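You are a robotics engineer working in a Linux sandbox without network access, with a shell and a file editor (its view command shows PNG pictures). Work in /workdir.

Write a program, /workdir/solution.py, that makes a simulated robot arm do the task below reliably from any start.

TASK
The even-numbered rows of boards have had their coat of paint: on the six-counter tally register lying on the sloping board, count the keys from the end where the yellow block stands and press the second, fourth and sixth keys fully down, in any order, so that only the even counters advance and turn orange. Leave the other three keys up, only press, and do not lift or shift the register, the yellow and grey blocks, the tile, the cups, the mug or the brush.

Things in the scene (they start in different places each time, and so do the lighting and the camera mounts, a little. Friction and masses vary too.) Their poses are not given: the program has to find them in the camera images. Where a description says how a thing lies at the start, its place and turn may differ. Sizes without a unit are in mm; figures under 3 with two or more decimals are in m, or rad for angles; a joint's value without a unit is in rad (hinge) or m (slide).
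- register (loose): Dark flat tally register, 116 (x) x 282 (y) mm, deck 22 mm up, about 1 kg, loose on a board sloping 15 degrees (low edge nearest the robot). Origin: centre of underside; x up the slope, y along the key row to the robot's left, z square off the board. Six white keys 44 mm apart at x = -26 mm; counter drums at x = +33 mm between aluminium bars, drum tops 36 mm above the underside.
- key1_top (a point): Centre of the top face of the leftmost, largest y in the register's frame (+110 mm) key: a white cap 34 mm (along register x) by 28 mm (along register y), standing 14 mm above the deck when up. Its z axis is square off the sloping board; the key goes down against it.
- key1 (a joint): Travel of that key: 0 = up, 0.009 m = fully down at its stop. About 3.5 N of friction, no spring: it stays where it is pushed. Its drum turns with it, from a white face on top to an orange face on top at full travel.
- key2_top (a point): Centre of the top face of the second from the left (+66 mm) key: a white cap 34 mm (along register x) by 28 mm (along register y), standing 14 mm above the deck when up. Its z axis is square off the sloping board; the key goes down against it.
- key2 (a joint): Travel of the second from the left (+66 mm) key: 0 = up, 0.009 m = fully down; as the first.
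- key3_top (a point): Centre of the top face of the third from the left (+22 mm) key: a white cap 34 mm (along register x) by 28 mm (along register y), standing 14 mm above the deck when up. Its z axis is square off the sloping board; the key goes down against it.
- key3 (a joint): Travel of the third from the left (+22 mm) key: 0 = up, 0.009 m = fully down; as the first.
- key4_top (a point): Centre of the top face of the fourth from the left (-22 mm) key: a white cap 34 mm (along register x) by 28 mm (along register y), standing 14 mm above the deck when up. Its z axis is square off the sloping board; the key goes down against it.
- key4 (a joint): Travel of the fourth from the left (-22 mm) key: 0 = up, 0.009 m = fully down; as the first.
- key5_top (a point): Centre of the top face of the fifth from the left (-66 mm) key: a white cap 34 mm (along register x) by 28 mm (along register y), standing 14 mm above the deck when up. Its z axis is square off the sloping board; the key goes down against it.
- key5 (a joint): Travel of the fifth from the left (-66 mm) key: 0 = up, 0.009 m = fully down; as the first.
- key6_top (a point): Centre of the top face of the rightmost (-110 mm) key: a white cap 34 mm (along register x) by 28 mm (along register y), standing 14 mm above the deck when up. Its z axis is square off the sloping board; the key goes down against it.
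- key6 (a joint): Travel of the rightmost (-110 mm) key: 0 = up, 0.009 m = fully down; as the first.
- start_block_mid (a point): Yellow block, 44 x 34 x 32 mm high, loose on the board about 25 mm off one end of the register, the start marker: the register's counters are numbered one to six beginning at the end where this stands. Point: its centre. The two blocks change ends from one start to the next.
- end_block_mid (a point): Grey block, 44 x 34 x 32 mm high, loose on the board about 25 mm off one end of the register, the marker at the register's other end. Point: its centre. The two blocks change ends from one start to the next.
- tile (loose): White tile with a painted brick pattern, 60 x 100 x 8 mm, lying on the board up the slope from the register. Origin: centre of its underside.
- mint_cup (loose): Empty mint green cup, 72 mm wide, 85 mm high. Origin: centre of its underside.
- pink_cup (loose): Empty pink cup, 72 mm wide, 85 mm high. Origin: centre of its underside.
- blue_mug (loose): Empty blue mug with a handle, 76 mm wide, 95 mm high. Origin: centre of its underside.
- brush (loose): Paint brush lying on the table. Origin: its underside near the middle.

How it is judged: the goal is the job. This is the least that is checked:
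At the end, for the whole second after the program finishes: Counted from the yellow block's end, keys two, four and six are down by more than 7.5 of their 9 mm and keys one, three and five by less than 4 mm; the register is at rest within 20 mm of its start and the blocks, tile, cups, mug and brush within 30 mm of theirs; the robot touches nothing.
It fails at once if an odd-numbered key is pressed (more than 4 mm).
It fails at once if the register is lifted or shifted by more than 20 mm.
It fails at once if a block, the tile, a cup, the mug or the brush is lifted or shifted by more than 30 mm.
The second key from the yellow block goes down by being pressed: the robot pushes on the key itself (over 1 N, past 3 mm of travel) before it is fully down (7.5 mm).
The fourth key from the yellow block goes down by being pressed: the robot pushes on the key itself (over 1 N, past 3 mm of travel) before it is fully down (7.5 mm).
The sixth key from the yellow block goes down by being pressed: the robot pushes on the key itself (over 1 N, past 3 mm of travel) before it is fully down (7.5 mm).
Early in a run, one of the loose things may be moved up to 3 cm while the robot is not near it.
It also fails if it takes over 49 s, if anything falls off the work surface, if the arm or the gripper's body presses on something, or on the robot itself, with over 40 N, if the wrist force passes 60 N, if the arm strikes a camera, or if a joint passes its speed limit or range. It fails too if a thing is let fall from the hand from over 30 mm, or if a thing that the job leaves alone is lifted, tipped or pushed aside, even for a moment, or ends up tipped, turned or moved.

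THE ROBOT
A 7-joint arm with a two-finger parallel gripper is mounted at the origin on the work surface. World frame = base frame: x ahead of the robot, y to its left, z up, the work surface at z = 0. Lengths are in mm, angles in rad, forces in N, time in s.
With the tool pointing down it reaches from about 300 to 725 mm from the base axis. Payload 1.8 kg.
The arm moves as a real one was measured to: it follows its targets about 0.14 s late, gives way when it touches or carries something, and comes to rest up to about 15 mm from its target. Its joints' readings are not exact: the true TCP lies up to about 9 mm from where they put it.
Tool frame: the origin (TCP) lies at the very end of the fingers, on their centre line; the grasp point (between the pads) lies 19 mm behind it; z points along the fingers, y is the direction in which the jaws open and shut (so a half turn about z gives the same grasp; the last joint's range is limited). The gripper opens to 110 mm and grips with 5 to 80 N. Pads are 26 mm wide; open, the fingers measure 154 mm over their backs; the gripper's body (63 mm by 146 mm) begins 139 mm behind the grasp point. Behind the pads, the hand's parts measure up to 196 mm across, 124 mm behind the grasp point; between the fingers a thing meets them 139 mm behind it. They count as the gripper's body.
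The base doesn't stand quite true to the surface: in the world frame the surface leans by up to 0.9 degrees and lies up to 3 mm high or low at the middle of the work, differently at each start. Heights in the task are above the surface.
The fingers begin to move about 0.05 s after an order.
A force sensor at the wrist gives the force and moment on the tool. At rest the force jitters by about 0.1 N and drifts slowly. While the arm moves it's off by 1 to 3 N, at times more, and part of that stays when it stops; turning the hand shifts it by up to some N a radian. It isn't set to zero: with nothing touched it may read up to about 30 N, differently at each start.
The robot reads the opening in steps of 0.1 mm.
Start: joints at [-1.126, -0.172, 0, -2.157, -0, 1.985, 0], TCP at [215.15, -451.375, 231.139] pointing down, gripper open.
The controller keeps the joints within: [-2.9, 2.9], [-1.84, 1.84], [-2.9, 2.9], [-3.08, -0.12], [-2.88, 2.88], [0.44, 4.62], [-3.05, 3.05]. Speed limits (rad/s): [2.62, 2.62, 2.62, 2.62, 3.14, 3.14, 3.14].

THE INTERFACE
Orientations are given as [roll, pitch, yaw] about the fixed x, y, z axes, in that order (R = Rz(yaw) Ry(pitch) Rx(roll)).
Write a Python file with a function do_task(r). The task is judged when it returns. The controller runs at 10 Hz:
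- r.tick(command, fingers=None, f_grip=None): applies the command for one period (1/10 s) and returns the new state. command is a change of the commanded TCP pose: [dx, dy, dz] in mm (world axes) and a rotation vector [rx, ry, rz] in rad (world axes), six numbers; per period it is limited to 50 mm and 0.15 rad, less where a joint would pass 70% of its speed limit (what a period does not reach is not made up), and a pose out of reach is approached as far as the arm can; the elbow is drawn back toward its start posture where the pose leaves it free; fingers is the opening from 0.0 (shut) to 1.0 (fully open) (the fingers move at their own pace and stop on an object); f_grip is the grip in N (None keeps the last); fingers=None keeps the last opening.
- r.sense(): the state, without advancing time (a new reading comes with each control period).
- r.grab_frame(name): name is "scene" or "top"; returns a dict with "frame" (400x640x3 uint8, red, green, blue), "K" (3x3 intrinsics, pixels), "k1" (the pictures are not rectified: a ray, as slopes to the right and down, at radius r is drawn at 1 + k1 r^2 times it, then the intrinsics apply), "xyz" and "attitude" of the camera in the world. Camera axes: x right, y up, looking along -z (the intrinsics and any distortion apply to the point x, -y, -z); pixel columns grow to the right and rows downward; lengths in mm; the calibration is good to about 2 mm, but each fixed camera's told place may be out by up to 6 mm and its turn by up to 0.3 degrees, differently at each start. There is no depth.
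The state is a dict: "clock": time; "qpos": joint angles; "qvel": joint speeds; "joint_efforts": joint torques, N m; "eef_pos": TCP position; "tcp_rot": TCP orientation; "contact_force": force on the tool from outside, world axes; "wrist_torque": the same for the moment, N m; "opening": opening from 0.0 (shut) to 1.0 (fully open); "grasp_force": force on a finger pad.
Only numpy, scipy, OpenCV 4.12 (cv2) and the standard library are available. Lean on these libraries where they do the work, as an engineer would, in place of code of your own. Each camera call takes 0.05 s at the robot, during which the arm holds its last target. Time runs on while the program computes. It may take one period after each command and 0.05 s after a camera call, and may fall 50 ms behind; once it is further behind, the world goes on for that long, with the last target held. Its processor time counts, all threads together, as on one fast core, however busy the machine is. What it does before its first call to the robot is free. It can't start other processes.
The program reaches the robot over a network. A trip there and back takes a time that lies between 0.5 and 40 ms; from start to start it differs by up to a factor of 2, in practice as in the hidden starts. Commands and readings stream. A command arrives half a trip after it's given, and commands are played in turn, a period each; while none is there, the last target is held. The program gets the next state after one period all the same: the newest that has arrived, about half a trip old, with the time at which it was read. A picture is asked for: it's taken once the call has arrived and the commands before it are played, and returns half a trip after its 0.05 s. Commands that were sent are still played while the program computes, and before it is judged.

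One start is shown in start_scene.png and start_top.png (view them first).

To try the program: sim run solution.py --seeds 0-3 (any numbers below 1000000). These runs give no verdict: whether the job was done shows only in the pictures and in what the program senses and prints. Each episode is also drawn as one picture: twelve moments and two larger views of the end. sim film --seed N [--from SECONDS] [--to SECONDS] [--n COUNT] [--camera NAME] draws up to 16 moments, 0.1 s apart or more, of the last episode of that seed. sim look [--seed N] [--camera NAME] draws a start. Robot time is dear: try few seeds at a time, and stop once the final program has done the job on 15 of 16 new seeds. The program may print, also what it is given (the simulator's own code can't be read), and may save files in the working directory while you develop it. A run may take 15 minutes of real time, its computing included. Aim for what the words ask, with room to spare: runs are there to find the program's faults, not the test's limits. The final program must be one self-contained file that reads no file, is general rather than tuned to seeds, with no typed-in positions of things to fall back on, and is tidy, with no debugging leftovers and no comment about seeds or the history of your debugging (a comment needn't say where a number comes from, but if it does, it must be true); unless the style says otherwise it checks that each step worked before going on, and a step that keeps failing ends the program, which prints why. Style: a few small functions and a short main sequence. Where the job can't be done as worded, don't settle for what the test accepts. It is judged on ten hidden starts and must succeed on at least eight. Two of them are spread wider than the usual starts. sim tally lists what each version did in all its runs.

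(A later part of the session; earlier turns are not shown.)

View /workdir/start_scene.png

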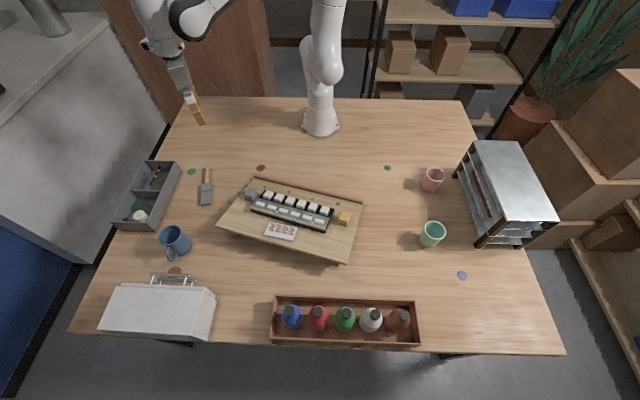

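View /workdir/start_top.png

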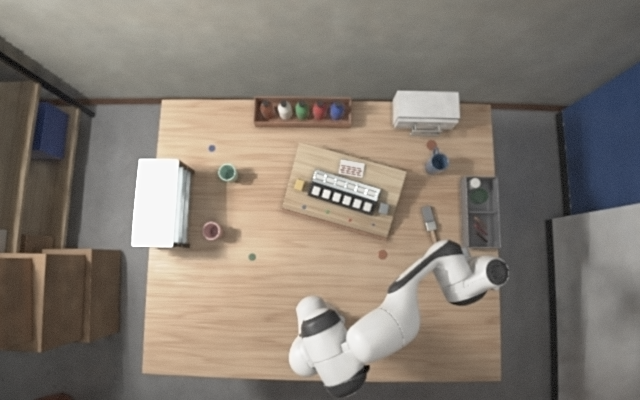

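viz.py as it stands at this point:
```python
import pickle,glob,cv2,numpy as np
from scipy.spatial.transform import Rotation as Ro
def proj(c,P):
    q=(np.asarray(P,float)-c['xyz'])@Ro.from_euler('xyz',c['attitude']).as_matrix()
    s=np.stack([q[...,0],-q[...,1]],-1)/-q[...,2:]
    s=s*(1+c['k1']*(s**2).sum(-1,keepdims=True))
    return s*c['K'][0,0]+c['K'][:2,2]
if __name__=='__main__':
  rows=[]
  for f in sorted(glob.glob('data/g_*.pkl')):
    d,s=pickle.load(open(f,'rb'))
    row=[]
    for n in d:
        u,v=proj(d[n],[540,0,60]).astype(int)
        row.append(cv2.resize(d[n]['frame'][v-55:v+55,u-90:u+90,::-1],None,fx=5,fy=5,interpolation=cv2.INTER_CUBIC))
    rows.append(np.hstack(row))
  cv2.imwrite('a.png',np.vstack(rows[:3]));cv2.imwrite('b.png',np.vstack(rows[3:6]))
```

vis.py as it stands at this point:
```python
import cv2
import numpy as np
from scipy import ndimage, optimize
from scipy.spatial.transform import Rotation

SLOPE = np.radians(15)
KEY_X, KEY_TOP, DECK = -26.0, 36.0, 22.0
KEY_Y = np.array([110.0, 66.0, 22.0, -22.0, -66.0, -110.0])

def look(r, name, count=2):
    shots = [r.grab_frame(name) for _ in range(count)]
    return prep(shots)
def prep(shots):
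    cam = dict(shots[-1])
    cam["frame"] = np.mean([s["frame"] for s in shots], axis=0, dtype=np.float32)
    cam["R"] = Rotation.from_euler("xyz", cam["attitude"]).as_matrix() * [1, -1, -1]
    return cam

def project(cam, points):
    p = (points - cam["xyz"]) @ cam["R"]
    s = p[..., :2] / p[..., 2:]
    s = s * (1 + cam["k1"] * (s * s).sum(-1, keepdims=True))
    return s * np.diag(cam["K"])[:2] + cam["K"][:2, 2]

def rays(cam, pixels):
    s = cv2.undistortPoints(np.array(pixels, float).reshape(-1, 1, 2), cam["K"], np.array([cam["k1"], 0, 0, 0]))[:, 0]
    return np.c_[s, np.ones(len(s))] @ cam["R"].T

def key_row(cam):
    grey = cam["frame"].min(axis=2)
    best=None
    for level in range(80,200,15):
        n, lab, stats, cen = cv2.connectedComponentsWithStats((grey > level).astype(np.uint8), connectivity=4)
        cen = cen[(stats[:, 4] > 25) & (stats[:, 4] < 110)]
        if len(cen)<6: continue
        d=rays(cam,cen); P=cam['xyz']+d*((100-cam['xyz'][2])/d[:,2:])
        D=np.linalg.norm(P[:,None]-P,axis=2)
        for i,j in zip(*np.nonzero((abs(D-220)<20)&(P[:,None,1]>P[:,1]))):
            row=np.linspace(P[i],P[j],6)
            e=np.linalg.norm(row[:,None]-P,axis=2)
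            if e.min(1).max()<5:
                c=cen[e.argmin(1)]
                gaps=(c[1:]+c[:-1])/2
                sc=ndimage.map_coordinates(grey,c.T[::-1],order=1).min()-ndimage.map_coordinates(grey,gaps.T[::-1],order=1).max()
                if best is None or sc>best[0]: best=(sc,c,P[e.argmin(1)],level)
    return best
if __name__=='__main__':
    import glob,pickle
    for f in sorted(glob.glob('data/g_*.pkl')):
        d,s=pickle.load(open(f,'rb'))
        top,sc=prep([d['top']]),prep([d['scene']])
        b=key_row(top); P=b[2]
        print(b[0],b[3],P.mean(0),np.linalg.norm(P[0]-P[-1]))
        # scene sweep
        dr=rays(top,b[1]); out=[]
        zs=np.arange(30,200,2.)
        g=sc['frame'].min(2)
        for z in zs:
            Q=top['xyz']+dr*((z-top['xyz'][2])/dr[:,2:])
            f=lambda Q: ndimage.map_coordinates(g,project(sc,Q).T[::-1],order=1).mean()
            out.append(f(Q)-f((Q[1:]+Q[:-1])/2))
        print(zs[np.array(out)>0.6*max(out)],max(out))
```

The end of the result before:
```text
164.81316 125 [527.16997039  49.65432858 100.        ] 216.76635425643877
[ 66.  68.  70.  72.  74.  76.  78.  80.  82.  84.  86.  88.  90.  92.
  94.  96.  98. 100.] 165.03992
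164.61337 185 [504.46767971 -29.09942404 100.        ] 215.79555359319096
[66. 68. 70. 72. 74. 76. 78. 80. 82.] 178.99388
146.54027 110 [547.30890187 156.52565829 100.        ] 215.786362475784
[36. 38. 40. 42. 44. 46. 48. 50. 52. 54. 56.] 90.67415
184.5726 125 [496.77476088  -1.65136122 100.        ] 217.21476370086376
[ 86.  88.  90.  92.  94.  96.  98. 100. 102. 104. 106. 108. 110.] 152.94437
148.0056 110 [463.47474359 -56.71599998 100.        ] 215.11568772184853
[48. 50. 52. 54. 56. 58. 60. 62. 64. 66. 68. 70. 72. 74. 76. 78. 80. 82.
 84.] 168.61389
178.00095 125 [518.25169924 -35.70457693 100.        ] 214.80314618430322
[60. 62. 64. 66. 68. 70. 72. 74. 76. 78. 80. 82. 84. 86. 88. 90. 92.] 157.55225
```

```bash
cd /workdir; python3 - <<'E'
src=open('vis.py').read().split("if __name__")[0]
open('t1.py','w').write(src+'''
import pickle,time
def pose(s): return s["eef_pos"], Rotation.from_euler("xyz", s["tcp_rot"])
def move(r,p,R,n,settle=8):
    p0,R0=pose(r.sense())
    dp=p-p0; dr=(R*R0.inv()).as_rotvec()
    for w in np.diff((1-np.cos(np.linspace(0,np.pi,n+1)))/2): r.tick(np.r_[dp,dr]*w,fingers=0.0,f_grip=20)
    for i in range(settle):
        s=r.tick(np.zeros(6)); 
    print('err',(s['eef_pos']-p).round(1),(pose(s)[1]*R.inv()).as_rotvec().round(3),s['contact_force'].round(1),s['opening'],s['qpos'].round(2))
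def do_task(r):
    top=look(r,'top'); b=key_row(top); dr=rays(top,b[1]); P=top['xyz']+dr*((72-top['xyz'][2])/dr[:,2:])
    v=P[0]-P[-1]; yaw=np.arctan2(-v[0],v[1])
    F=Rotation.from_euler('xyz',[0,-SLOPE,yaw]); n=F.apply([0,0,1])
    T=F*Rotation.from_euler('x',np.pi)
    log=[]
    def shot(): log.append(({k:r.grab_frame(k) for k in ('scene','top')},r.sense()))
    shot()
    move(r,P[3]+n*130,T,25)
    move(r,P[3]+n*45,T,10); shot()
    move(r,P[3]+n*45,T*Rotation.from_euler('z',np.pi/2),20); shot()
    pickle.dump(log,open('data/h_%d.pkl'%(time.time()*1000),'wb'))
''')
E
sim run t1.py --seeds 0-1; cat > v2.py <<'E'
from viz import *
rows=[]
for f in sorted(glob.glob('data/h_*.pkl'))[-2:]:
    row=[]
    for d,s in pickle.load(open(f,'rb'))[1:]:
        c=d['scene'];uv=proj(c,s['eef_pos']);u,v=uv.astype(int)
        im=cv2.resize(c['frame'][v-65:v+25,u-45:u+45,::-1],None,fx=9,fy=9,interpolation=cv2.INTER_CUBIC)
        cv2.circle(im,tuple(((uv-[u-45,v-65]+.5)*9).astype(int)),3,(0,0,255),-1)
        row.append(im)
    rows.append(np.hstack(row))
cv2.imwrite('a.png',np.vstack(rows))
E
python3 v2.py; ls pics
```

View /workdir/a.png

```text
seed 0: ran (9.61 s)
  peaks (forces smoothed over 0.04 s; joint_speed as a share of its limit): {'wrist_N': 0.96, 'joint_speed': 0.38}
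  printed:
    err [-6.7 -2.1 -1.5] [-0.002  0.004  0.007] [ 1.7  4.6 -8. ] 0.004199095022624434 [-0.33 -0.54  0.36 -2.64  0.12  2.37  0.32]
    err [3.6 1.3 0.4] [0.005 0.004 0.001] [ 1.7  4.4 -8.1] 0.004199095022624434 [-0.24 -0.27  0.26 -2.66 -0.06  2.63  0.46]
    err [ 2.9  0.1 -1. ] [-0.001  0.008  0.   ] [ 2.7  4.4 -7.3] 0.004199095022624434 [-0.28 -0.27  0.3  -2.66 -0.05  2.63  2.02]
seed 1: ran (9.61 s)
  peaks (forces smoothed over 0.04 s; joint_speed as a share of its limit): {'wrist_N': 1.21, 'joint_speed': 0.39}
  printed:
    err [-5.9 -2.6 -1.3] [0.001 0.005 0.008] [ 0.5 -3.3 -1.9] 0.004199095022624434 [-0.13 -0.29  0.38 -2.44  0.12  2.42  0.03]
    err [ 1.4  1.4 -2.3] [0.004 0.007 0.001] [ 0.7 -3.5 -1.6] 0.004199095022624434 [ 0.03 -0.05  0.23 -2.44 -0.03  2.65  0.15]
    err [ 2.8  1.  -0.2] [-0.001  0.005  0.001] [ 0.3 -4.4 -2.1] 0.004199095022624434 [ 0.13 -0.05  0.13 -2.43 -0.05  2.64  1.74]
seed 0 drawn, picture: /workdir/pics/film_8_0.png
seed 1 drawn, picture: /workdir/pics/film_8_1.png
2 run
film_8_0.png
film_8_1.png
```

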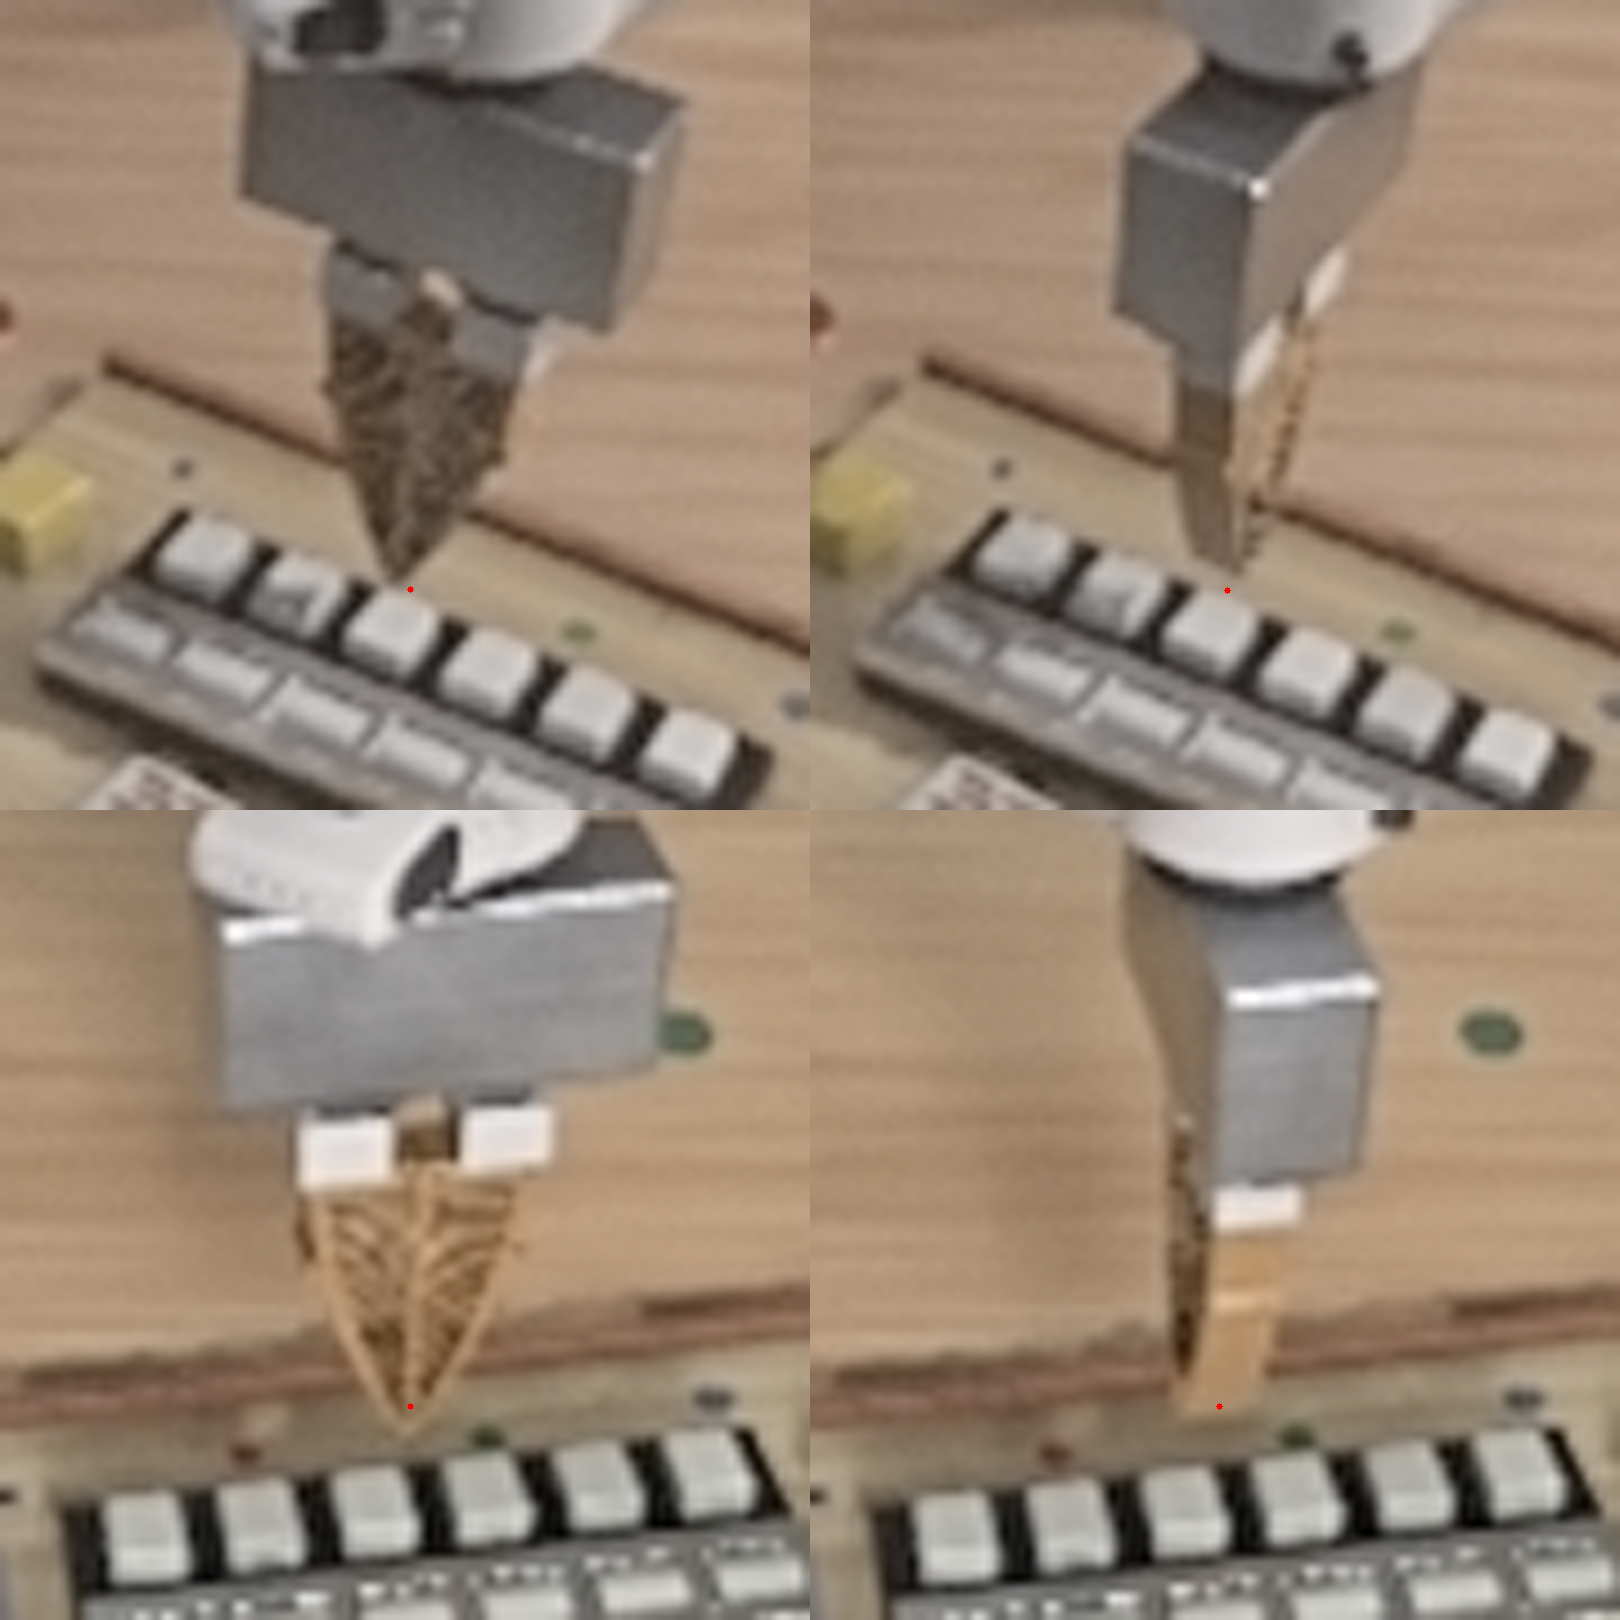

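```bash
cd /workdir; cat > fit.py <<'E'
from vis import *
import time
FACES = np.array([[0,1,3,2],[4,6,7,5],[0,4,5,1],[2,3,7,6],[0,2,6,4],[1,5,7,3]])
FINE=4
def box(xs,ys,zs): return np.array([[x,y,z] for x in xs for y in ys for z in zs],float)
def register_solids(bx=6,bz=33,kw=14,kl=17):
    return ([(0,box((-58,58),(-141,141),(0,DECK)))]
      +[(1,box((KEY_X-kl,KEY_X+kl),(y-kw,y+kw),(DECK,KEY_TOP))) for y in KEY_Y]
      +[(2,box((bx,58),(-141,141),(DECK,bz)))]
      +[(3,box((26,40),(y-15,y+15),(bz,36))) for y in KEY_Y])
def hand_solids(tip=4,base=36,wl=128,m0=10,m1=42,mw=15,mz=150,bz=158,top=215,bw=73,bt=31.5):
    w=box((-13,13),(-1,1),(-wl,0)); w[:,1]*=np.where(w[:,2]<0,base,tip)
    return [(0,w),(1,box((-mw,mw),(-m1,-m0),(-mz,-wl))),(1,box((-mw,mw),(m0,m1),(-mz,-wl))),(2,box((-bt,bt),(-bw,bw),(-top,-bz)))]
def draw(cam,solids,p,R,lo,size):
    labels=np.zeros(size[::-1]*FINE,np.uint8)
    C=np.array([c for _,c in solids])@R.T+p
    U=np.rint(((project(cam,C)-lo+.5)*FINE-.5)*16).astype(np.int32)
    for (g,_),u in zip(solids,U):
        for k,f in enumerate(FACES):
            if cv2.contourArea(u[f],True)<0: cv2.fillConvexPoly(labels,u[f],1+6*g+k,shift=4)
    return labels
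def cover(labels,ids,size):
    return np.stack([cv2.GaussianBlur(cv2.resize((labels==i).astype(np.float32),size,interpolation=cv2.INTER_AREA),(5,5),0.6) for i in ids],-1)
class Fit:
    def __init__(s,cam,solids,p,R,region,bg=None):
        u=project(cam,region@R.T+p); s.lo=np.floor(u.min(0)).astype(int); s.size=np.ceil(u.max(0)).astype(int)-s.lo
        m=np.zeros(s.size[::-1],np.uint8); cv2.fillConvexPoly(m,cv2.convexHull(np.rint(u-s.lo).astype(np.int32)),1); s.m=m>0
        s.cam=cam; s.win=np.s_[s.lo[1]:s.lo[1]+s.size[1],s.lo[0]:s.lo[0]+s.size[0]]
        s.I=cam['frame'][s.win][s.m]; s.B=np.full_like(s.I,128) if bg is None else bg[s.win][s.m]
        s.ids=np.unique(draw(cam,solids,p,R,s.lo,s.size))
    def res(s,solids,p,R):
        A=cover(draw(s.cam,solids,p,R,s.lo,s.size),s.ids,s.size)[s.m]
        Y=s.I
        out=[]
        for c in range(3):
            M=A.astype(float); M[:,0]*=s.B[:,c]/128
            out.append(Y[:,c]-M@np.linalg.solve(M.T@M+1e-3*np.eye(M.shape[1]),M.T@Y[:,c]))
        return np.array(out).T
    def cost(s,*a): return np.sqrt(1+(s.res(*a)/10)**2).mean()
    def pic(s,*a):
        im=np.zeros((*s.m.shape,3),np.float32); im[s.m]=s.I-s.res(*a)
        return cv2.resize(np.hstack([s.cam['frame'][s.win],im]).clip(0,255).astype(np.uint8)[...,::-1],None,fx=6,fy=6,interpolation=cv2.INTER_CUBIC)
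def RR(yaw,roll=0): return Rotation.from_euler('xyz',[roll,-SLOPE,yaw]).as_matrix()
def nm(f,x0,st): 
    x0=np.array(x0,float)
    return optimize.minimize(f,x0,method='Nelder-Mead',options=dict(initial_simplex=np.vstack([x0,x0+np.diag(st)]),xatol=.1,fatol=1e-3))
def sheet(ims,name,cols=1):
    h=max(i.shape[0] for i in ims);w=max(i.shape[1] for i in ims)
    ims=[np.pad(i,((0,h-i.shape[0]),(0,w-i.shape[1]),(0,0))) for i in ims]
    while len(ims)%cols: ims.append(ims[0]*0)
    cv2.imwrite(name,np.vstack([np.hstack(ims[i:i+cols]) for i in range(0,len(ims),cols)]))
if __name__=='__main__':
    import glob,pickle
    ims=[]
    for f in sorted(glob.glob('data/g_*.pkl')):
        d,s=pickle.load(open(f,'rb'))
        top,sc=prep([d['top']]),prep([d['scene']])
        P=key_row(top)[2]; P=top['xyz']+(P-top['xyz'])*220/np.linalg.norm(P[0]-P[-1])
        v=P[0]-P[-1]; yaw=np.arctan2(-v[0],v[1]); p=P.mean(0)-RR(yaw)@[KEY_X,0,KEY_TOP]
        print('top',p.round(1),round(np.degrees(yaw),1))
        S=register_solids(); t=time.time()
        F=Fit(sc,S,p,RR(yaw),box((-70,70),(-155,155),(0,36)))
        g=min(((a,b) for a in range(-24,25,8) for b in range(-24,25,8)),key=lambda q:F.cost(S,p+RR(yaw)@[*q,0],RR(yaw)))
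        p=p+RR(yaw)@[*g,0]
        F=Fit(sc,S,p,RR(yaw),box((-62,62),(-147,147),(0,36)))
        o=nm(lambda x:F.cost(S,p+sc['R']@x[:3],RR(yaw+x[3]/100)),[0,0,0,0],[3,3,8,2]); x=o.x
        print('  scene',g,(p+sc['R']@x[:3]).round(1),round(np.degrees(yaw+x[3]/100),1),o.fun,o.nfev,time.time()-t)
        o=nm(lambda x:F.cost(register_solids(*x[4:]),p+sc['R']@x[:3],RR(yaw+x[3]/100)),[*x,6,33],[2,2,5,1,3,2]); x=o.x
        print('  dims',(p+sc['R']@x[:3]).round(1),x[4:].round(1),o.fun)
        ims.append(F.pic(register_solids(*x[4:]),p+sc['R']@x[:3],RR(yaw+x[3]/100)))
    sheet(ims,'a.png')
    ims=[]
    for f in sorted(glob.glob('data/h_*.pkl')):
        L=pickle.load(open(f,'rb')); bg=prep([L[0][0]['scene']])['frame']
        for d,s in L[1:]:
            sc=prep([d['scene']]); p=s['eef_pos'];R=Rotation.from_euler('xyz',s['tcp_rot']).as_matrix()
            F=Fit(sc,hand_solids(),p,R,box((-30,32),(-95,95),(-190,10)),bg)
            o=nm(lambda x:F.cost(hand_solids(),p+sc['R'][:,:2]@x,R),[0,0],[4,4]); print(o.x,o.fun)
            x=np.r_[o.x,4,36,128,10,42,15,150]
            for i in range(3):
                o=nm(lambda x:F.cost(hand_solids(*x[2:]),p+sc['R'][:,:2]@x[:2],R),x,[3]*9); x=o.x
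            print(x.round(1),o.fun)
            ims.append(F.pic(hand_solids(*x[2:]),p+sc['R'][:,:2]@x[:2],R))
    sheet(ims,'b.png',2)
E
OMP_NUM_THREADS=1 python3 fit.py
```

View /workdir/a.png

View /workdir/b.png

```text
top [565.3  45.1  48.4] -8.3
  scene (-16, 0) [549.1  48.8  39. ] -7.8 1.9581696413131497 96 0.24629902839660645
  dims [548.4  49.1  38.4] [ 6.9 32.4] 1.922438984032319
top [541.6 -17.3  41.3] 21.4
  scene (0, 8) [535.2 -13.4  38.5] 21.7 1.9411418630015387 87 0.20541882514953613
  dims [534.9 -13.5  38. ] [ 8.  32.7] 1.9140846656195867
top [586.9 163.7  41.2] 7.6
  scene (0, -8) [586.4 153.5  37.1] 7.9 2.0436378728283873 81 0.22515583038330078
  dims [585.8 153.4  36.9] [ 8.9 33.1] 1.9781134011723054
top [531.6 -14.8  52. ] -22.5
  scene (-16, -8) [517.2 -17.2  49.8] -22.1 1.540398822581262 88 0.3898468017578125
  dims [521.  -17.   56.1] [ 9.9 36.9] 1.5068374330810959
top [502.6 -59.6  36.5] -2.4
  scene (-8, 0) [497.8 -62.4  40.7] -1.0 1.7445163834893045 111 0.29029297828674316
  dims [497.6 -62.3  41.6] [ 7.7 33. ] 1.7126019367805465
top [558.9 -36.   33.7] 1.4
  scene (-16, 0) [554.5 -35.3  51.2] 2.0 1.567823162587622 117 0.17332100868225098
  dims [554.5 -35.3  51.2] [ 6.7 33. ] 1.5673425167610044
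[-1.87133789 -7.63195801] 1.3977832979944682
[-1.000e-01 -1.080e+01  8.100e+00  4.300e+01  1.164e+02  1.490e+01
  4.150e+01  1.640e+01  1.442e+02] 1.2963682646886978
[ -7.1765976  -20.20331573] 1.4735604275028857
[ -7.7 -24.4   1.6  31.8 125.2   4.   53.7  23.2 156. ] 1.4288859826036255
[-5.0198555   7.25375938] 1.611261308885151
[ -5.2   4.2   8.7  37.5 124.1  11.2  42.6  19.3 154.5] 1.5436216975406836
[-1.29022217  5.06692505] 1.977746121035335
[ -1.5   3.    3.3  39.5 123.3   7.1  47.4  13.5 154.2] 1.9395251352478435
```

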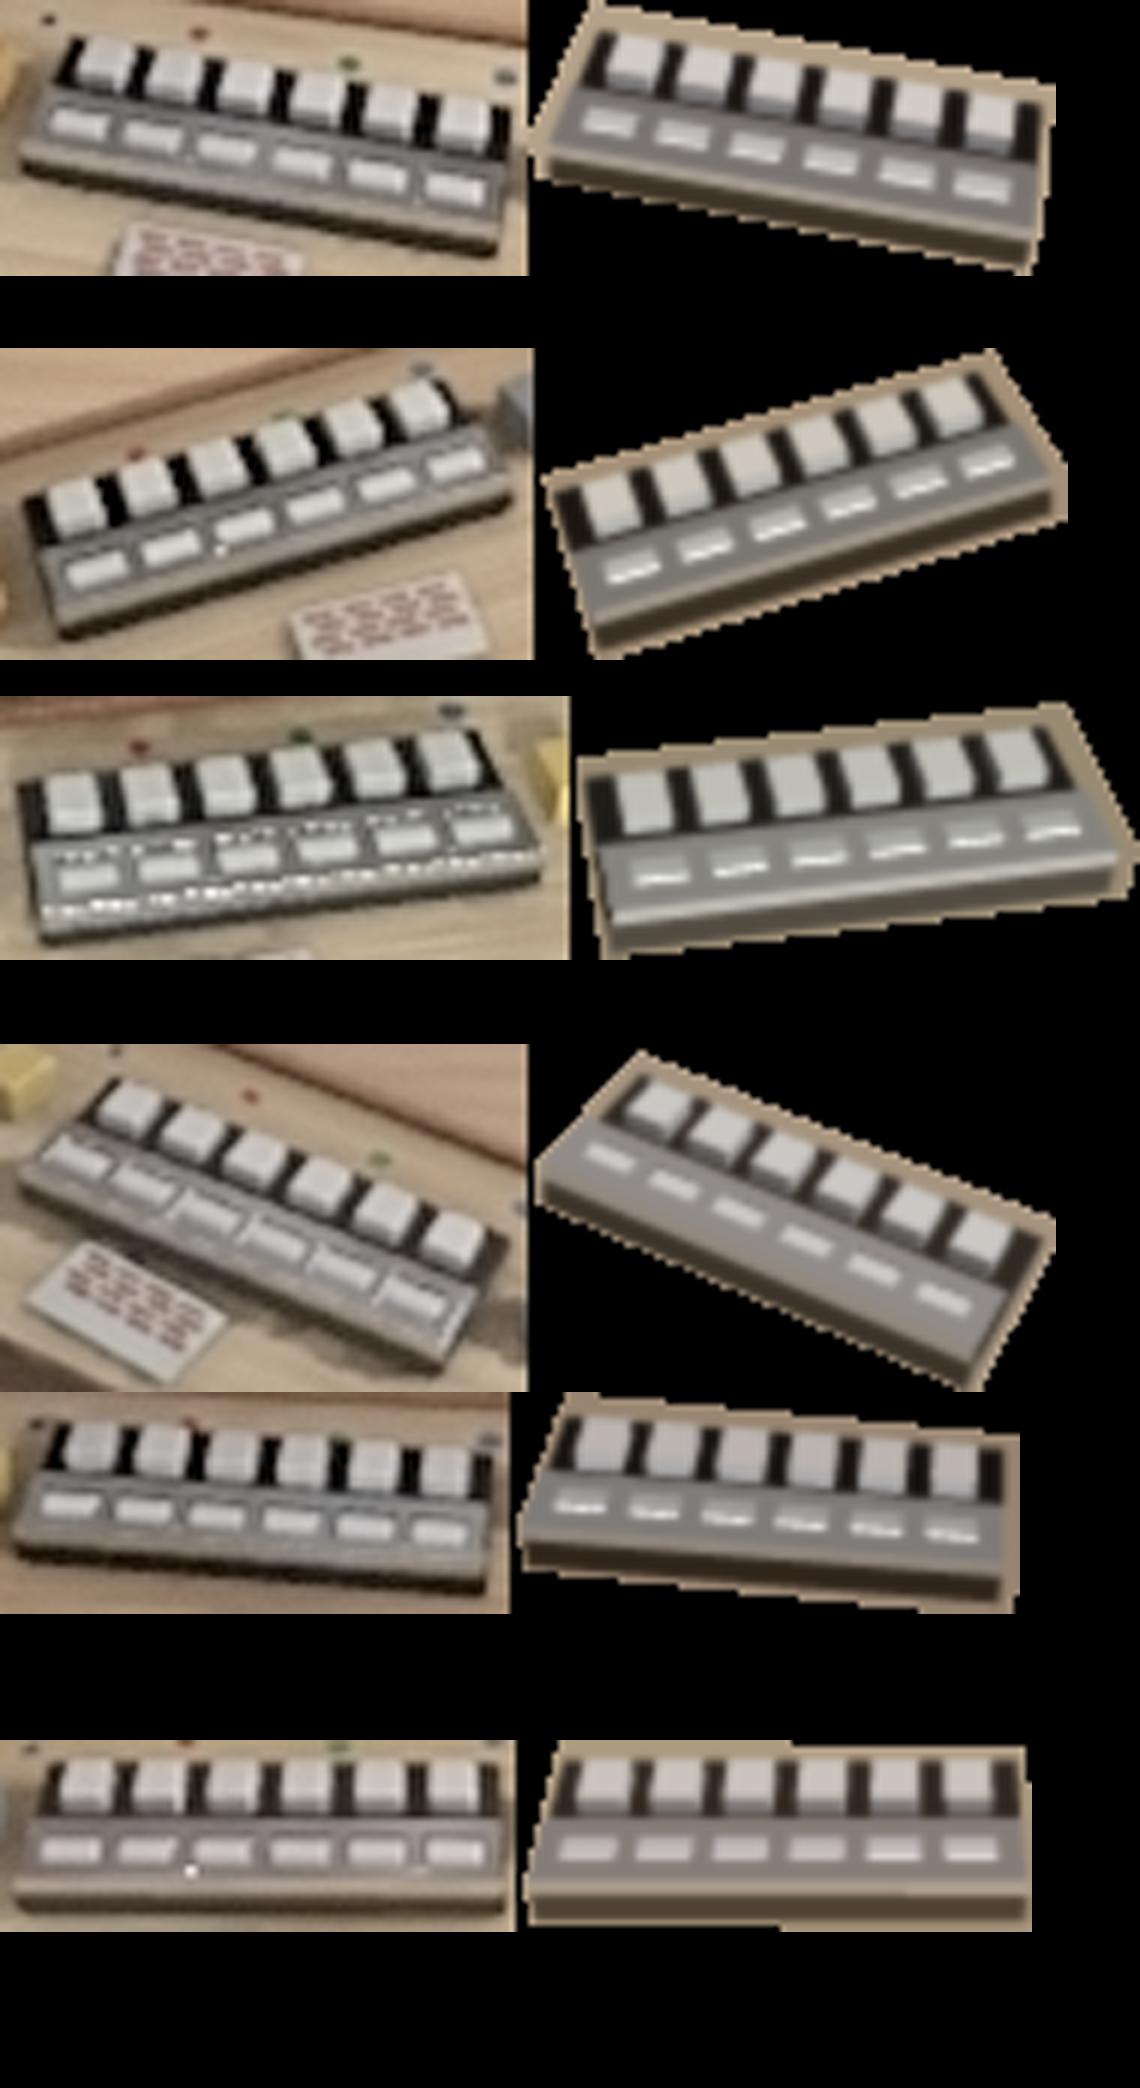

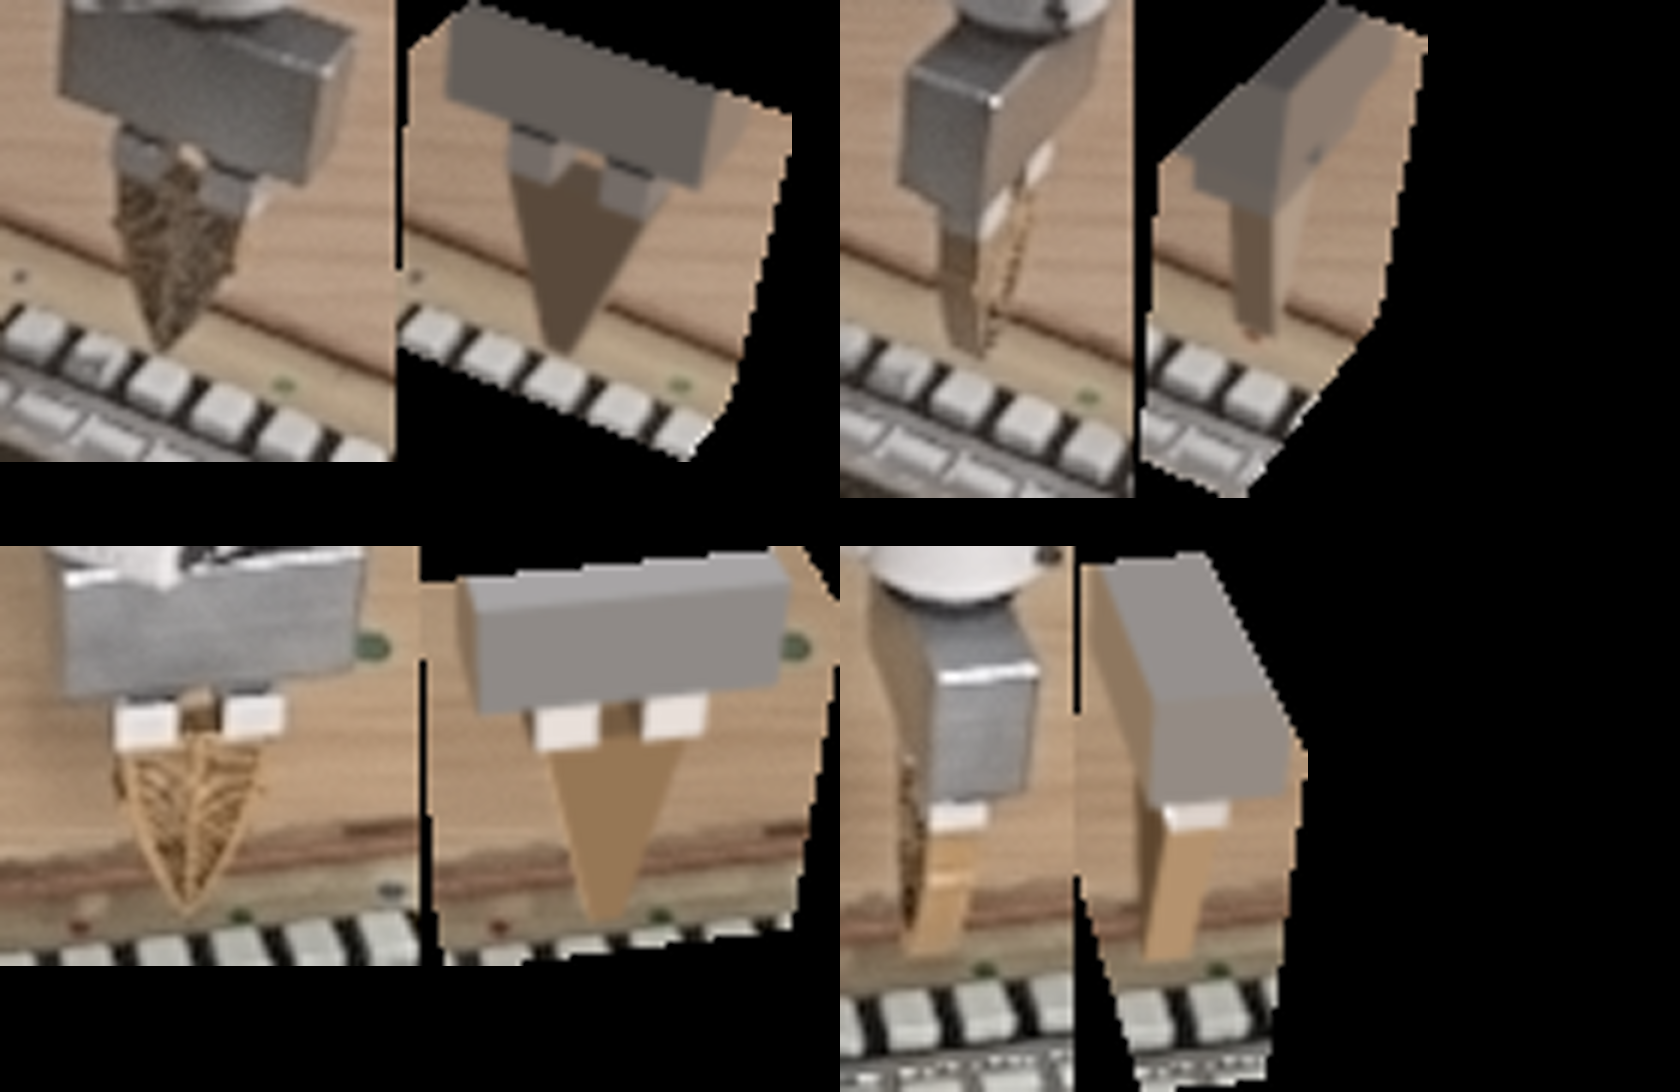

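```bash
cd /workdir; cat > solution.py <<'E'
"""Press the second, fourth and sixth keys of the tally register, counted from the yellow block.

The top camera finds the row of keys. The scene camera then measures both the register and the
hand, by fitting drawn models of them, so that the errors of the camera mount and of the joint
readings largely cancel. Each key is pushed with the shut fingertips until the wrist feels its stop.
Lengths are in mm. A pose is a pair (position, Rotation).
"""
from itertools import product

import cv2
import numpy as np
from scipy import ndimage, optimize
from scipy.spatial.distance import cdist
from scipy.spatial.transform import Rotation

SLOPE = np.radians(15)
KEY_X, DRUM_X = -26.0, 33.0
KEY_Y = np.array([110.0, 66.0, 22.0, -22.0, -66.0, -110.0])
DECK, KEY_TOP, TRAVEL = 22.0, 36.0, 9.0
FINGERS_DOWN = Rotation.from_euler("x", np.pi)  # in the register's frame; jaws along the key row

HOVER = 45.0         # height over a key at which the hand leaves the register in view
TRANSIT = 130.0      # height over a key for the way in
STOP_FORCE = 12.0    # N, well above a key's friction
GAIN = 0.25          # share of the position error corrected in each period
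TRIES = 3
LAST_START = 39.0    # s, no press is begun later

FACES = np.array([[0, 1, 3, 2], [4, 6, 7, 5], [0, 4, 5, 1], [2, 3, 7, 6], [0, 2, 6, 4], [1, 5, 7, 3]])
FINE = 4             # models are drawn this many times finer than the picture


class StepFailed(Exception):
    """A step could not be done; the message says why."""


# ---------------------------------------------------------------- cameras and models

def look(r, name):
    """A camera's calibration with the mean of two frames; "axes" are right, down and ahead."""
    shots = [r.grab_frame(name) for _ in range(2)]
    cam = dict(shots[-1])
    cam["frame"] = np.mean([s["frame"] for s in shots], axis=0, dtype=np.float32)
    cam["axes"] = Rotation.from_euler("xyz", cam["attitude"]).as_matrix() * [1, -1, -1]
    return cam


def place(pose, points):
    return np.asarray(points) @ pose[1].as_matrix().T + pose[0]


def project(cam, points):
    p = (points - cam["xyz"]) @ cam["axes"]
    slopes = p[..., :2] / p[..., 2:]
    slopes *= 1 + cam["k1"] * (slopes ** 2).sum(-1, keepdims=True)
    return slopes * np.diag(cam["K"])[:2] + cam["K"][:2, 2]


def onto_table(cam, pixels):
    """Where the rays through these pixels meet z = 0."""
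    slopes = cv2.undistortPoints(pixels[:, None], cam["K"], np.array([cam["k1"], 0, 0, 0]))[:, 0]
    rays = np.c_[slopes, np.ones(len(slopes))] @ cam["axes"].T
    return cam["xyz"] - rays * cam["xyz"][2] / rays[:, 2:]


def colours(cam, points):
    """Red, green and blue at these world points."""
    rows_cols = np.moveaxis(project(cam, points), -1, 0)[::-1]
    return np.array([ndimage.map_coordinates(cam["frame"][..., c], rows_cols, order=1) for c in range(3)])


def box(xs, ys, zs):
    return np.array(list(product(xs, ys, zs)), float)


def register_model(down):
    """(material, corners) of the register's parts, far ones first."""
    deck = [(0, box((-58, 58), (-141, 141), (0, DECK)))]
    keys = [(1, box((KEY_X - 17, KEY_X + 17), (y - 14, y + 14), (DECK, KEY_TOP - TRAVEL * d)))
            for y, d in zip(KEY_Y, down)]
    bars = [(2, box((8, 58), (-141, 141), (DECK, 33)))]
    drums = [(3 + int(d), box((DRUM_X - 9, DRUM_X + 9), (y - 16, y + 16), (35, 35)))
             for y, d in zip(KEY_Y, down)]
    return deck + keys + bars + drums


def hand_model():
    """(material, corners) of the shut fingers, their mounts and the body, in the tool frame."""
    wedge = box((-13, 13), (-1, 1), (-124, 0))
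    wedge[:, 1] *= np.where(wedge[:, 2] < 0, 41, 6)
    mounts = [(1, box((-17, 17), ys, (-158, -124))) for ys in ((-43, -11), (11, 43))]
    return [(0, wedge), *mounts, (2, box((-31.5, 31.5), (-73, 73), (-230, -158)))]


def mismatch(cam, model, region, backdrop=None):
    """A function of the model's pose: how badly it explains the picture inside a world region.

    Each kind of face gets the colour that suits it best, so the lighting need not be known.
    """
    outline = np.rint(project(cam, region)).astype(np.int32)
    left, top, width, height = cv2.boundingRect(outline)
    if min(left, top) < 0 or left + width > cam["frame"].shape[1] or top + height > cam["frame"].shape[0]:
        raise StepFailed("the work is at the edge of the scene camera's view")
    origin, window = np.array([left, top], np.int32), np.s_[top:top + height, left:left + width]
    inside = cv2.fillConvexPoly(np.zeros((height, width), np.uint8), cv2.convexHull(outline - origin), 1) > 0
    seen = cam["frame"][window][inside].T
    behind = np.ones_like(seen) if backdrop is None else backdrop[window][inside].T / 128
    corners = np.array([c for _, c in model])

    def cost(pose):
        labels, used = np.zeros((height * FINE, width * FINE), np.uint8), {0}
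        drawn = np.rint(((project(cam, place(pose, corners)) - origin + 0.5) * FINE - 0.5) * 16)
        for (material, _), faces in zip(model, drawn.astype(np.int32)[:, FACES]):
            for label, face in enumerate(faces, 1 + 6 * material):
                if cv2.contourArea(face, oriented=True) < 0:
                    cv2.fillConvexPoly(labels, face, label, shift=4)
                    used.add(label)
        shares = [cv2.resize(np.float32(labels == i), (width, height), interpolation=cv2.INTER_AREA)
                  for i in sorted(used)]
        shares = np.array([cv2.GaussianBlur(s, (5, 5), 0.6)[inside] for s in shares], float)
        errors = []
        for channel, back in zip(seen, behind):
            basis = np.vstack([shares[0] * back, shares[1:]])
            tones = np.linalg.solve(basis @ basis.T + 1e-3 * np.eye(len(basis)), basis @ channel)
            errors.append(channel - tones @ basis)
        return np.hypot(errors, 10).mean() / np.hypot(seen - seen.mean(1, keepdims=True), 10).mean()

    return cost


def minimise(cost, start, steps):
    simplex = np.vstack([start, start + np.diag(steps)])
    return optimize.minimize(cost, start, method="Nelder-Mead",
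                             options=dict(initial_simplex=simplex, xatol=0.2, fatol=1e-3, maxfev=150))


# ---------------------------------------------------------------- perception

def find_key_row(top):
    """Rough pose of the register: six evenly spaced white spots with dark gaps between them."""
    white, rows = top["frame"].min(axis=2), []
    for level in range(60, 220, 15):
        _, _, stats, centres = cv2.connectedComponentsWithStats(np.uint8(white > level), connectivity=4)
        centres = centres[(stats[:, cv2.CC_STAT_AREA] > 25) & (stats[:, cv2.CC_STAT_AREA] < 110)]
        if len(centres) < 6:
            continue
        spots = onto_table(top, centres)
        ends = (abs(cdist(spots, spots) - 230) < 15) & (spots[:, None, 1] > spots[:, 1])
        for left, right in np.argwhere(ends):
            apart = cdist(np.linspace(spots[left], spots[right], 6), spots)
            if apart.min(axis=1).max() < 5:
                row = spots[apart.argmin(axis=1)]
                gaps = colours(top, (row[1:] + row[:-1]) / 2).min(axis=0)
                rows.append((np.median(colours(top, row).min(axis=0)) / (np.median(gaps) + 20), row))
    contrast, row = max(rows, key=lambda found: found[0], default=(0, None))
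    if contrast < 1.3:
        raise StepFailed("no row of six keys in the top picture")
    along, centre = np.polyfit(KEY_Y, row, 1)
    centre = top["xyz"] + (centre - top["xyz"]) / np.linalg.norm(along)
    turn = Rotation.from_euler("xyz", [0, -SLOPE, np.arctan2(-along[0], along[1])])
    return centre - turn.apply([KEY_X, 0, KEY_TOP]), turn


def fit_register(scene, guess, down, fit_distance=False):
    """The register's pose as the scene camera sees it, sought on the board around a guess."""
    model = register_model(down)
    ray = (guess[0] - scene["xyz"]) / np.linalg.norm(guess[0] - scene["xyz"])

    def moved(x, y, turn=0.0, further=0.0):
        return place(guess, [x, y, 0]) + further * ray, Rotation.from_euler("z", turn / 100) * guess[1]

    wide = mismatch(scene, model, place(guess, box((-85, 85), (-170, 170), (0, KEY_TOP))))
    shift = min(product(range(-40, 41, 10), repeat=2), key=lambda s: wide(moved(*s)))
    close = mismatch(scene, model, place(moved(*shift), box((-62, 62), (-147, 147), (0, KEY_TOP))))
    count = 4 if fit_distance else 3
    fit = minimise(lambda v: close(moved(*v)), np.r_[shift, 0, 0][:count], [4, 4, 2, 8][:count])
    if fit.fun > 0.7:
        raise StepFailed("the register is not recognised in the scene picture")
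    return moved(*fit.x)


def hand_offset(scene, backdrop, tool):
    """Where the scene camera sees the hand, less where the joint readings put it."""
    cost = mismatch(scene, hand_model(), place(tool, box((-32, 32), (-100, 100), (-215, 5))), backdrop)
    ray = tool[0] - scene["xyz"]
    across = np.linalg.svd(ray[None])[2][1:]

    def shifted(v):
        return cost((tool[0] + np.asarray(v) @ across, tool[1]))

    fit = minimise(shifted, np.array(min(product(range(-16, 17, 8), repeat=2), key=shifted)), [3, 3])
    if fit.fun > 0.8 or np.linalg.norm(fit.x) > 25:
        raise StepFailed("the hand is not recognised in the scene picture")
    return fit.x @ across


def even_keys(scene, register):
    """Indices into KEY_Y of the second, fourth and sixth keys from the yellow block."""
    yellow = []
    for side in (1, -1):
        x, y = np.mgrid[-70:71:4, 150:241:4]
        _, green, blue = colours(scene, place(register, np.dstack([x, side * y, np.full(x.shape, 25)])))
        yellow.append(ndimage.uniform_filter((green - blue) / (green + blue + 20), 6).max())
    if abs(yellow[0] - yellow[1]) < 0.04:
        raise StepFailed("cannot tell at which end the yellow block stands")
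    return [1, 3, 5] if yellow[0] > yellow[1] else [4, 2, 0]


def orange_counters(scene, register):
    """For each key, whether its drum shows orange."""
    patches = [box((DRUM_X - 3, DRUM_X, DRUM_X + 3), (y - 8, y, y + 8), (35,)) for y in KEY_Y]
    red, _, blue = colours(scene, place(register, patches)).mean(axis=2)
    return (red - blue) / (red + blue) > 0.3


# ---------------------------------------------------------------- motion

def tool_pose(state):
    return state["eef_pos"], Rotation.from_euler("xyz", state["tcp_rot"])


def over_key(register, key, height, offset):
    """The tool pose, by the joint readings, that has the fingertips this high over a key."""
    return place(register, [KEY_X, KEY_Y[key], KEY_TOP + height]) - offset, register[1] * FINGERS_DOWN


def error_to(goal, state):
    position, turn = tool_pose(state)
    return np.r_[goal[0] - position, (goal[1] * turn.inv()).as_rotvec()]


def glide(r, goal):
    """Send the tool smoothly to a pose, fingers shut, and wait out the arm's lag."""
    way = error_to(goal, r.sense())
    periods = int(max(3, np.sqrt(np.linalg.norm(way[:3])), 15 * np.linalg.norm(way[3:])))
    for share in np.diff(-np.cos(np.linspace(0, np.pi, periods + 1)) / 2):
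        r.tick(way * share, fingers=0.0, f_grip=20)
    hold(r, 2)


def hold(r, periods):
    return [r.tick(np.zeros(6)) for _ in range(periods)][-1]


def move(r, goal, tolerance):
    """Glide to a pose and work off what the arm falls short by."""
    glide(r, goal)
    for _ in range(25):
        error = error_to(goal, r.sense())
        if np.linalg.norm(error[:3]) < tolerance:
            return hold(r, 2)
        r.tick(GAIN * error)
    if np.linalg.norm(error[:3]) > 2 * tolerance:
        raise StepFailed("the arm does not reach its place over the key")
    return hold(r, 2)


def push(r, key_top):
    """Feed the fingertips square onto a key until its stop is felt; returns whether it was."""
    up = key_top[1].apply([0, 0, -1])
    state = r.sense()
    rest = state["contact_force"]
    for _ in range(70):
        error = error_to(key_top, state)[:3]
        height, force = -error @ up, (state["contact_force"] - rest) @ up
        if force > STOP_FORCE:
            hold(r, 2)
            return True
        if height < -TRAVEL - 20 or np.linalg.norm(state["contact_force"] - rest) > 2 * STOP_FORCE:
            break
        sideways = GAIN * (error + height * up) if force < 3 else 0
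        feed = np.clip((height - 12) / 5, 1.2, 4)
        state = r.tick(np.r_[sideways - feed * up, 0, 0, 0])
    return False


# ---------------------------------------------------------------- the job

def retry(step):
    for left in reversed(range(TRIES)):
        try:
            return step()
        except StepFailed as failure:
            if not left:
                raise
            print("Trying again:", failure)


class Job:
    """What is known of the register and the hand, and the steps that use it."""

    def __init__(self, r):
        self.r = r
        self.down = np.zeros(6, bool)
        self.offset = np.zeros(3)
        top, scene = look(r, "top"), look(r, "scene")
        self.register = fit_register(scene, find_key_row(top), self.down, fit_distance=True)
        self.keys = even_keys(scene, self.register)
        self.backdrop = scene["frame"]

    def over(self, key, height):
        return over_key(self.register, key, height, self.offset)

    def aim(self, key):
        """Hover over a key, measuring the register and the hand afresh until the two agree."""
        for _ in range(TRIES):
            tool = tool_pose(move(self.r, self.over(key, HOVER), tolerance=3))
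            scene = look(self.r, "scene")
            self.register = fit_register(scene, self.register, self.down)
            self.offset = hand_offset(scene, self.backdrop, tool)
            if np.linalg.norm(self.over(key, HOVER)[0] - tool[0]) < 6:
                return
        raise StepFailed("the fingertips do not line up with the key")

    def press(self, key):
        """Push a key to its stop, back off and see that its counter, and no odd one, is orange."""
        if self.r.sense()["clock"] > LAST_START:
            raise StepFailed("out of time")
        self.aim(key)
        felt_stop = push(self.r, self.over(key, 0))
        glide(self.r, self.over(key, HOVER))
        self.down = orange_counters(look(self.r, "scene"), self.register)
        if not felt_stop:
            raise StepFailed("the key's stop was not felt")
        if not self.down[key]:
            raise StepFailed("the counter did not turn orange")


def do_task(r):
    cv2.setNumThreads(1)
    try:
        job = retry(lambda: Job(r))
        glide(r, job.over(job.keys[0], TRANSIT))
        for key in job.keys:
            retry(lambda: job.press(key))
            if np.delete(job.down, job.keys).any():
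                raise StepFailed("an odd counter has turned orange")
        print("Done: counters two, four and six show orange, the others do not.")
    except StepFailed as failure:
        print("Stopped:", failure)
E
cat > mk.py <<'E'
src=open('solution.py').read()
open('dev.py','w').write(src+'''
import pickle,time,os
_do=do_task; LOG=dict(looks=[],ticks=[],hand=[],reg=[],push=[]); RR=[]
def _wrap(name,fn):
    o=globals()[name]
    def w(*a,**k):
        out=o(*a,**k); fn(a,out); return out
    globals()[name]=w
def _t(): return round(RR[0].sense()['clock'],1)
_wrap('look',lambda a,o:LOG['looks'].append((a[1],o)))
_last=[0]
_wrap('minimise',lambda a,o:_last.__setitem__(0,(round(float(o.fun),2),o.nfev)))
_wrap('fit_register',lambda a,o:(LOG['reg'].append((a,o)),print(_t(),'reg',o[0].round(1),o[1].as_euler('xyz',degrees=True)[2].round(1),_last[0],end=' | ')))
_wrap('hand_offset',lambda a,o:(LOG['hand'].append((a,o)),print('hand',o.round(1),_last[0])))
_wrap('even_keys',lambda a,o:print(o))
_p=push
def push(r,k):
    i=len(LOG['ticks']); s0=r.sense(); o=_p(r,k); T=LOG['ticks'][i:]
    Rm=k[1].as_matrix()*[1,-1,-1]
    P=np.array([(s['eef_pos']-k[0])@Rm for _,s in T]); F=np.array([(s['contact_force']-s0['contact_force'])@Rm for _,s in T])
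    LOG['push'].append((P,F,np.cumsum([c[:3]@Rm for c,_ in T],0),look(r,'scene')))
    j=np.argmax(F[:,2]>2.5)
    print(_t(),'  push',o,'touch',P[j].round(1),'end',P[-1].round(1),'F',F[-1].round(1))
    return o
class W:
    def __init__(s,r): s.r=r; s.sense=r.sense; s.grab_frame=r.grab_frame
    def tick(s,c,**k):
        o=s.r.tick(c,**k); LOG['ticks'].append((np.array(c),o)); return o
def do_task(r):
    RR.append(r)
    try: _do(W(r))
    finally: pickle.dump(LOG,open('data/r_%d_%d.pkl'%(time.time()*1000,os.getpid()),'wb'))
''')
E
python3 mk.py; cat > off.py <<'E'
import glob,pickle,solution as S,numpy as np
class R:
    def __init__(s,d): s.d=d
    def grab_frame(s,n): return s.d[n]
om=S.minimise
def m(*a):
    o=om(*a); print('  fit',o.x.round(1),round(o.fun,2),o.nfev); return o
S.minimise=m
for f in sorted(glob.glob('data/g_*.pkl')):
    j=S.Job(R(pickle.load(open(f,'rb'))[0])); print(j.register[0].round(1),j.keys)
for f in sorted(glob.glob('data/h_*.pkl')):
    L=pickle.load(open(f,'rb')); j=S.Job(R(L[0][0])); sc=S.look(R(L[1][0]),'scene')
    print(S.fit_register(sc,j.register,j.down)[0]-j.register[0], S.hand_offset(sc,j.backdrop,S.tool_pose(L[1][1])))
E
python3 off.py
```

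```text
Traceback (most recent call last):
  File "/workdir/off.py", line 10, in <module>
    j=S.Job(R(pickle.load(open(f,'rb'))[0])); print(j.register[0].round(1),j.keys)
  File "/workdir/solution.py", line 297, in __init__
    self.register = fit_register(scene, find_key_row(top), self.down, fit_distance=True)
                    ~~~~~~~~~~~~^^^^^^^^^^^^^^^^^^^^^^^^^^^^^^^^^^^^^^^^^^^^^^^^^^^^^^^^
  File "/workdir/solution.py", line 173, in fit_register
    shift = min(product(range(-40, 41, 10), repeat=2), key=lambda s: wide(moved(*s)))
  File "/workdir/solution.py", line 173, in <lambda>
    shift = min(product(range(-40, 41, 10), repeat=2), key=lambda s: wide(moved(*s)))
                                                                     ~~~~^^^^^^^^^^^
  File "/workdir/solution.py", line 115, in cost
    if cv2.contourArea(face, oriented=True) < 0:
       ~~~~~~~~~~~~~~~^^^^^^^^^^^^^^^^^^^^^
cv2.error: OpenCV(4.12.0) /io/opencv/modules/imgproc/src/shapedescr.cpp:315: error: (-215:Assertion failed) npoints >= 0 && (depth == CV_32F || depth == CV_32S) in function 'contourArea'
```

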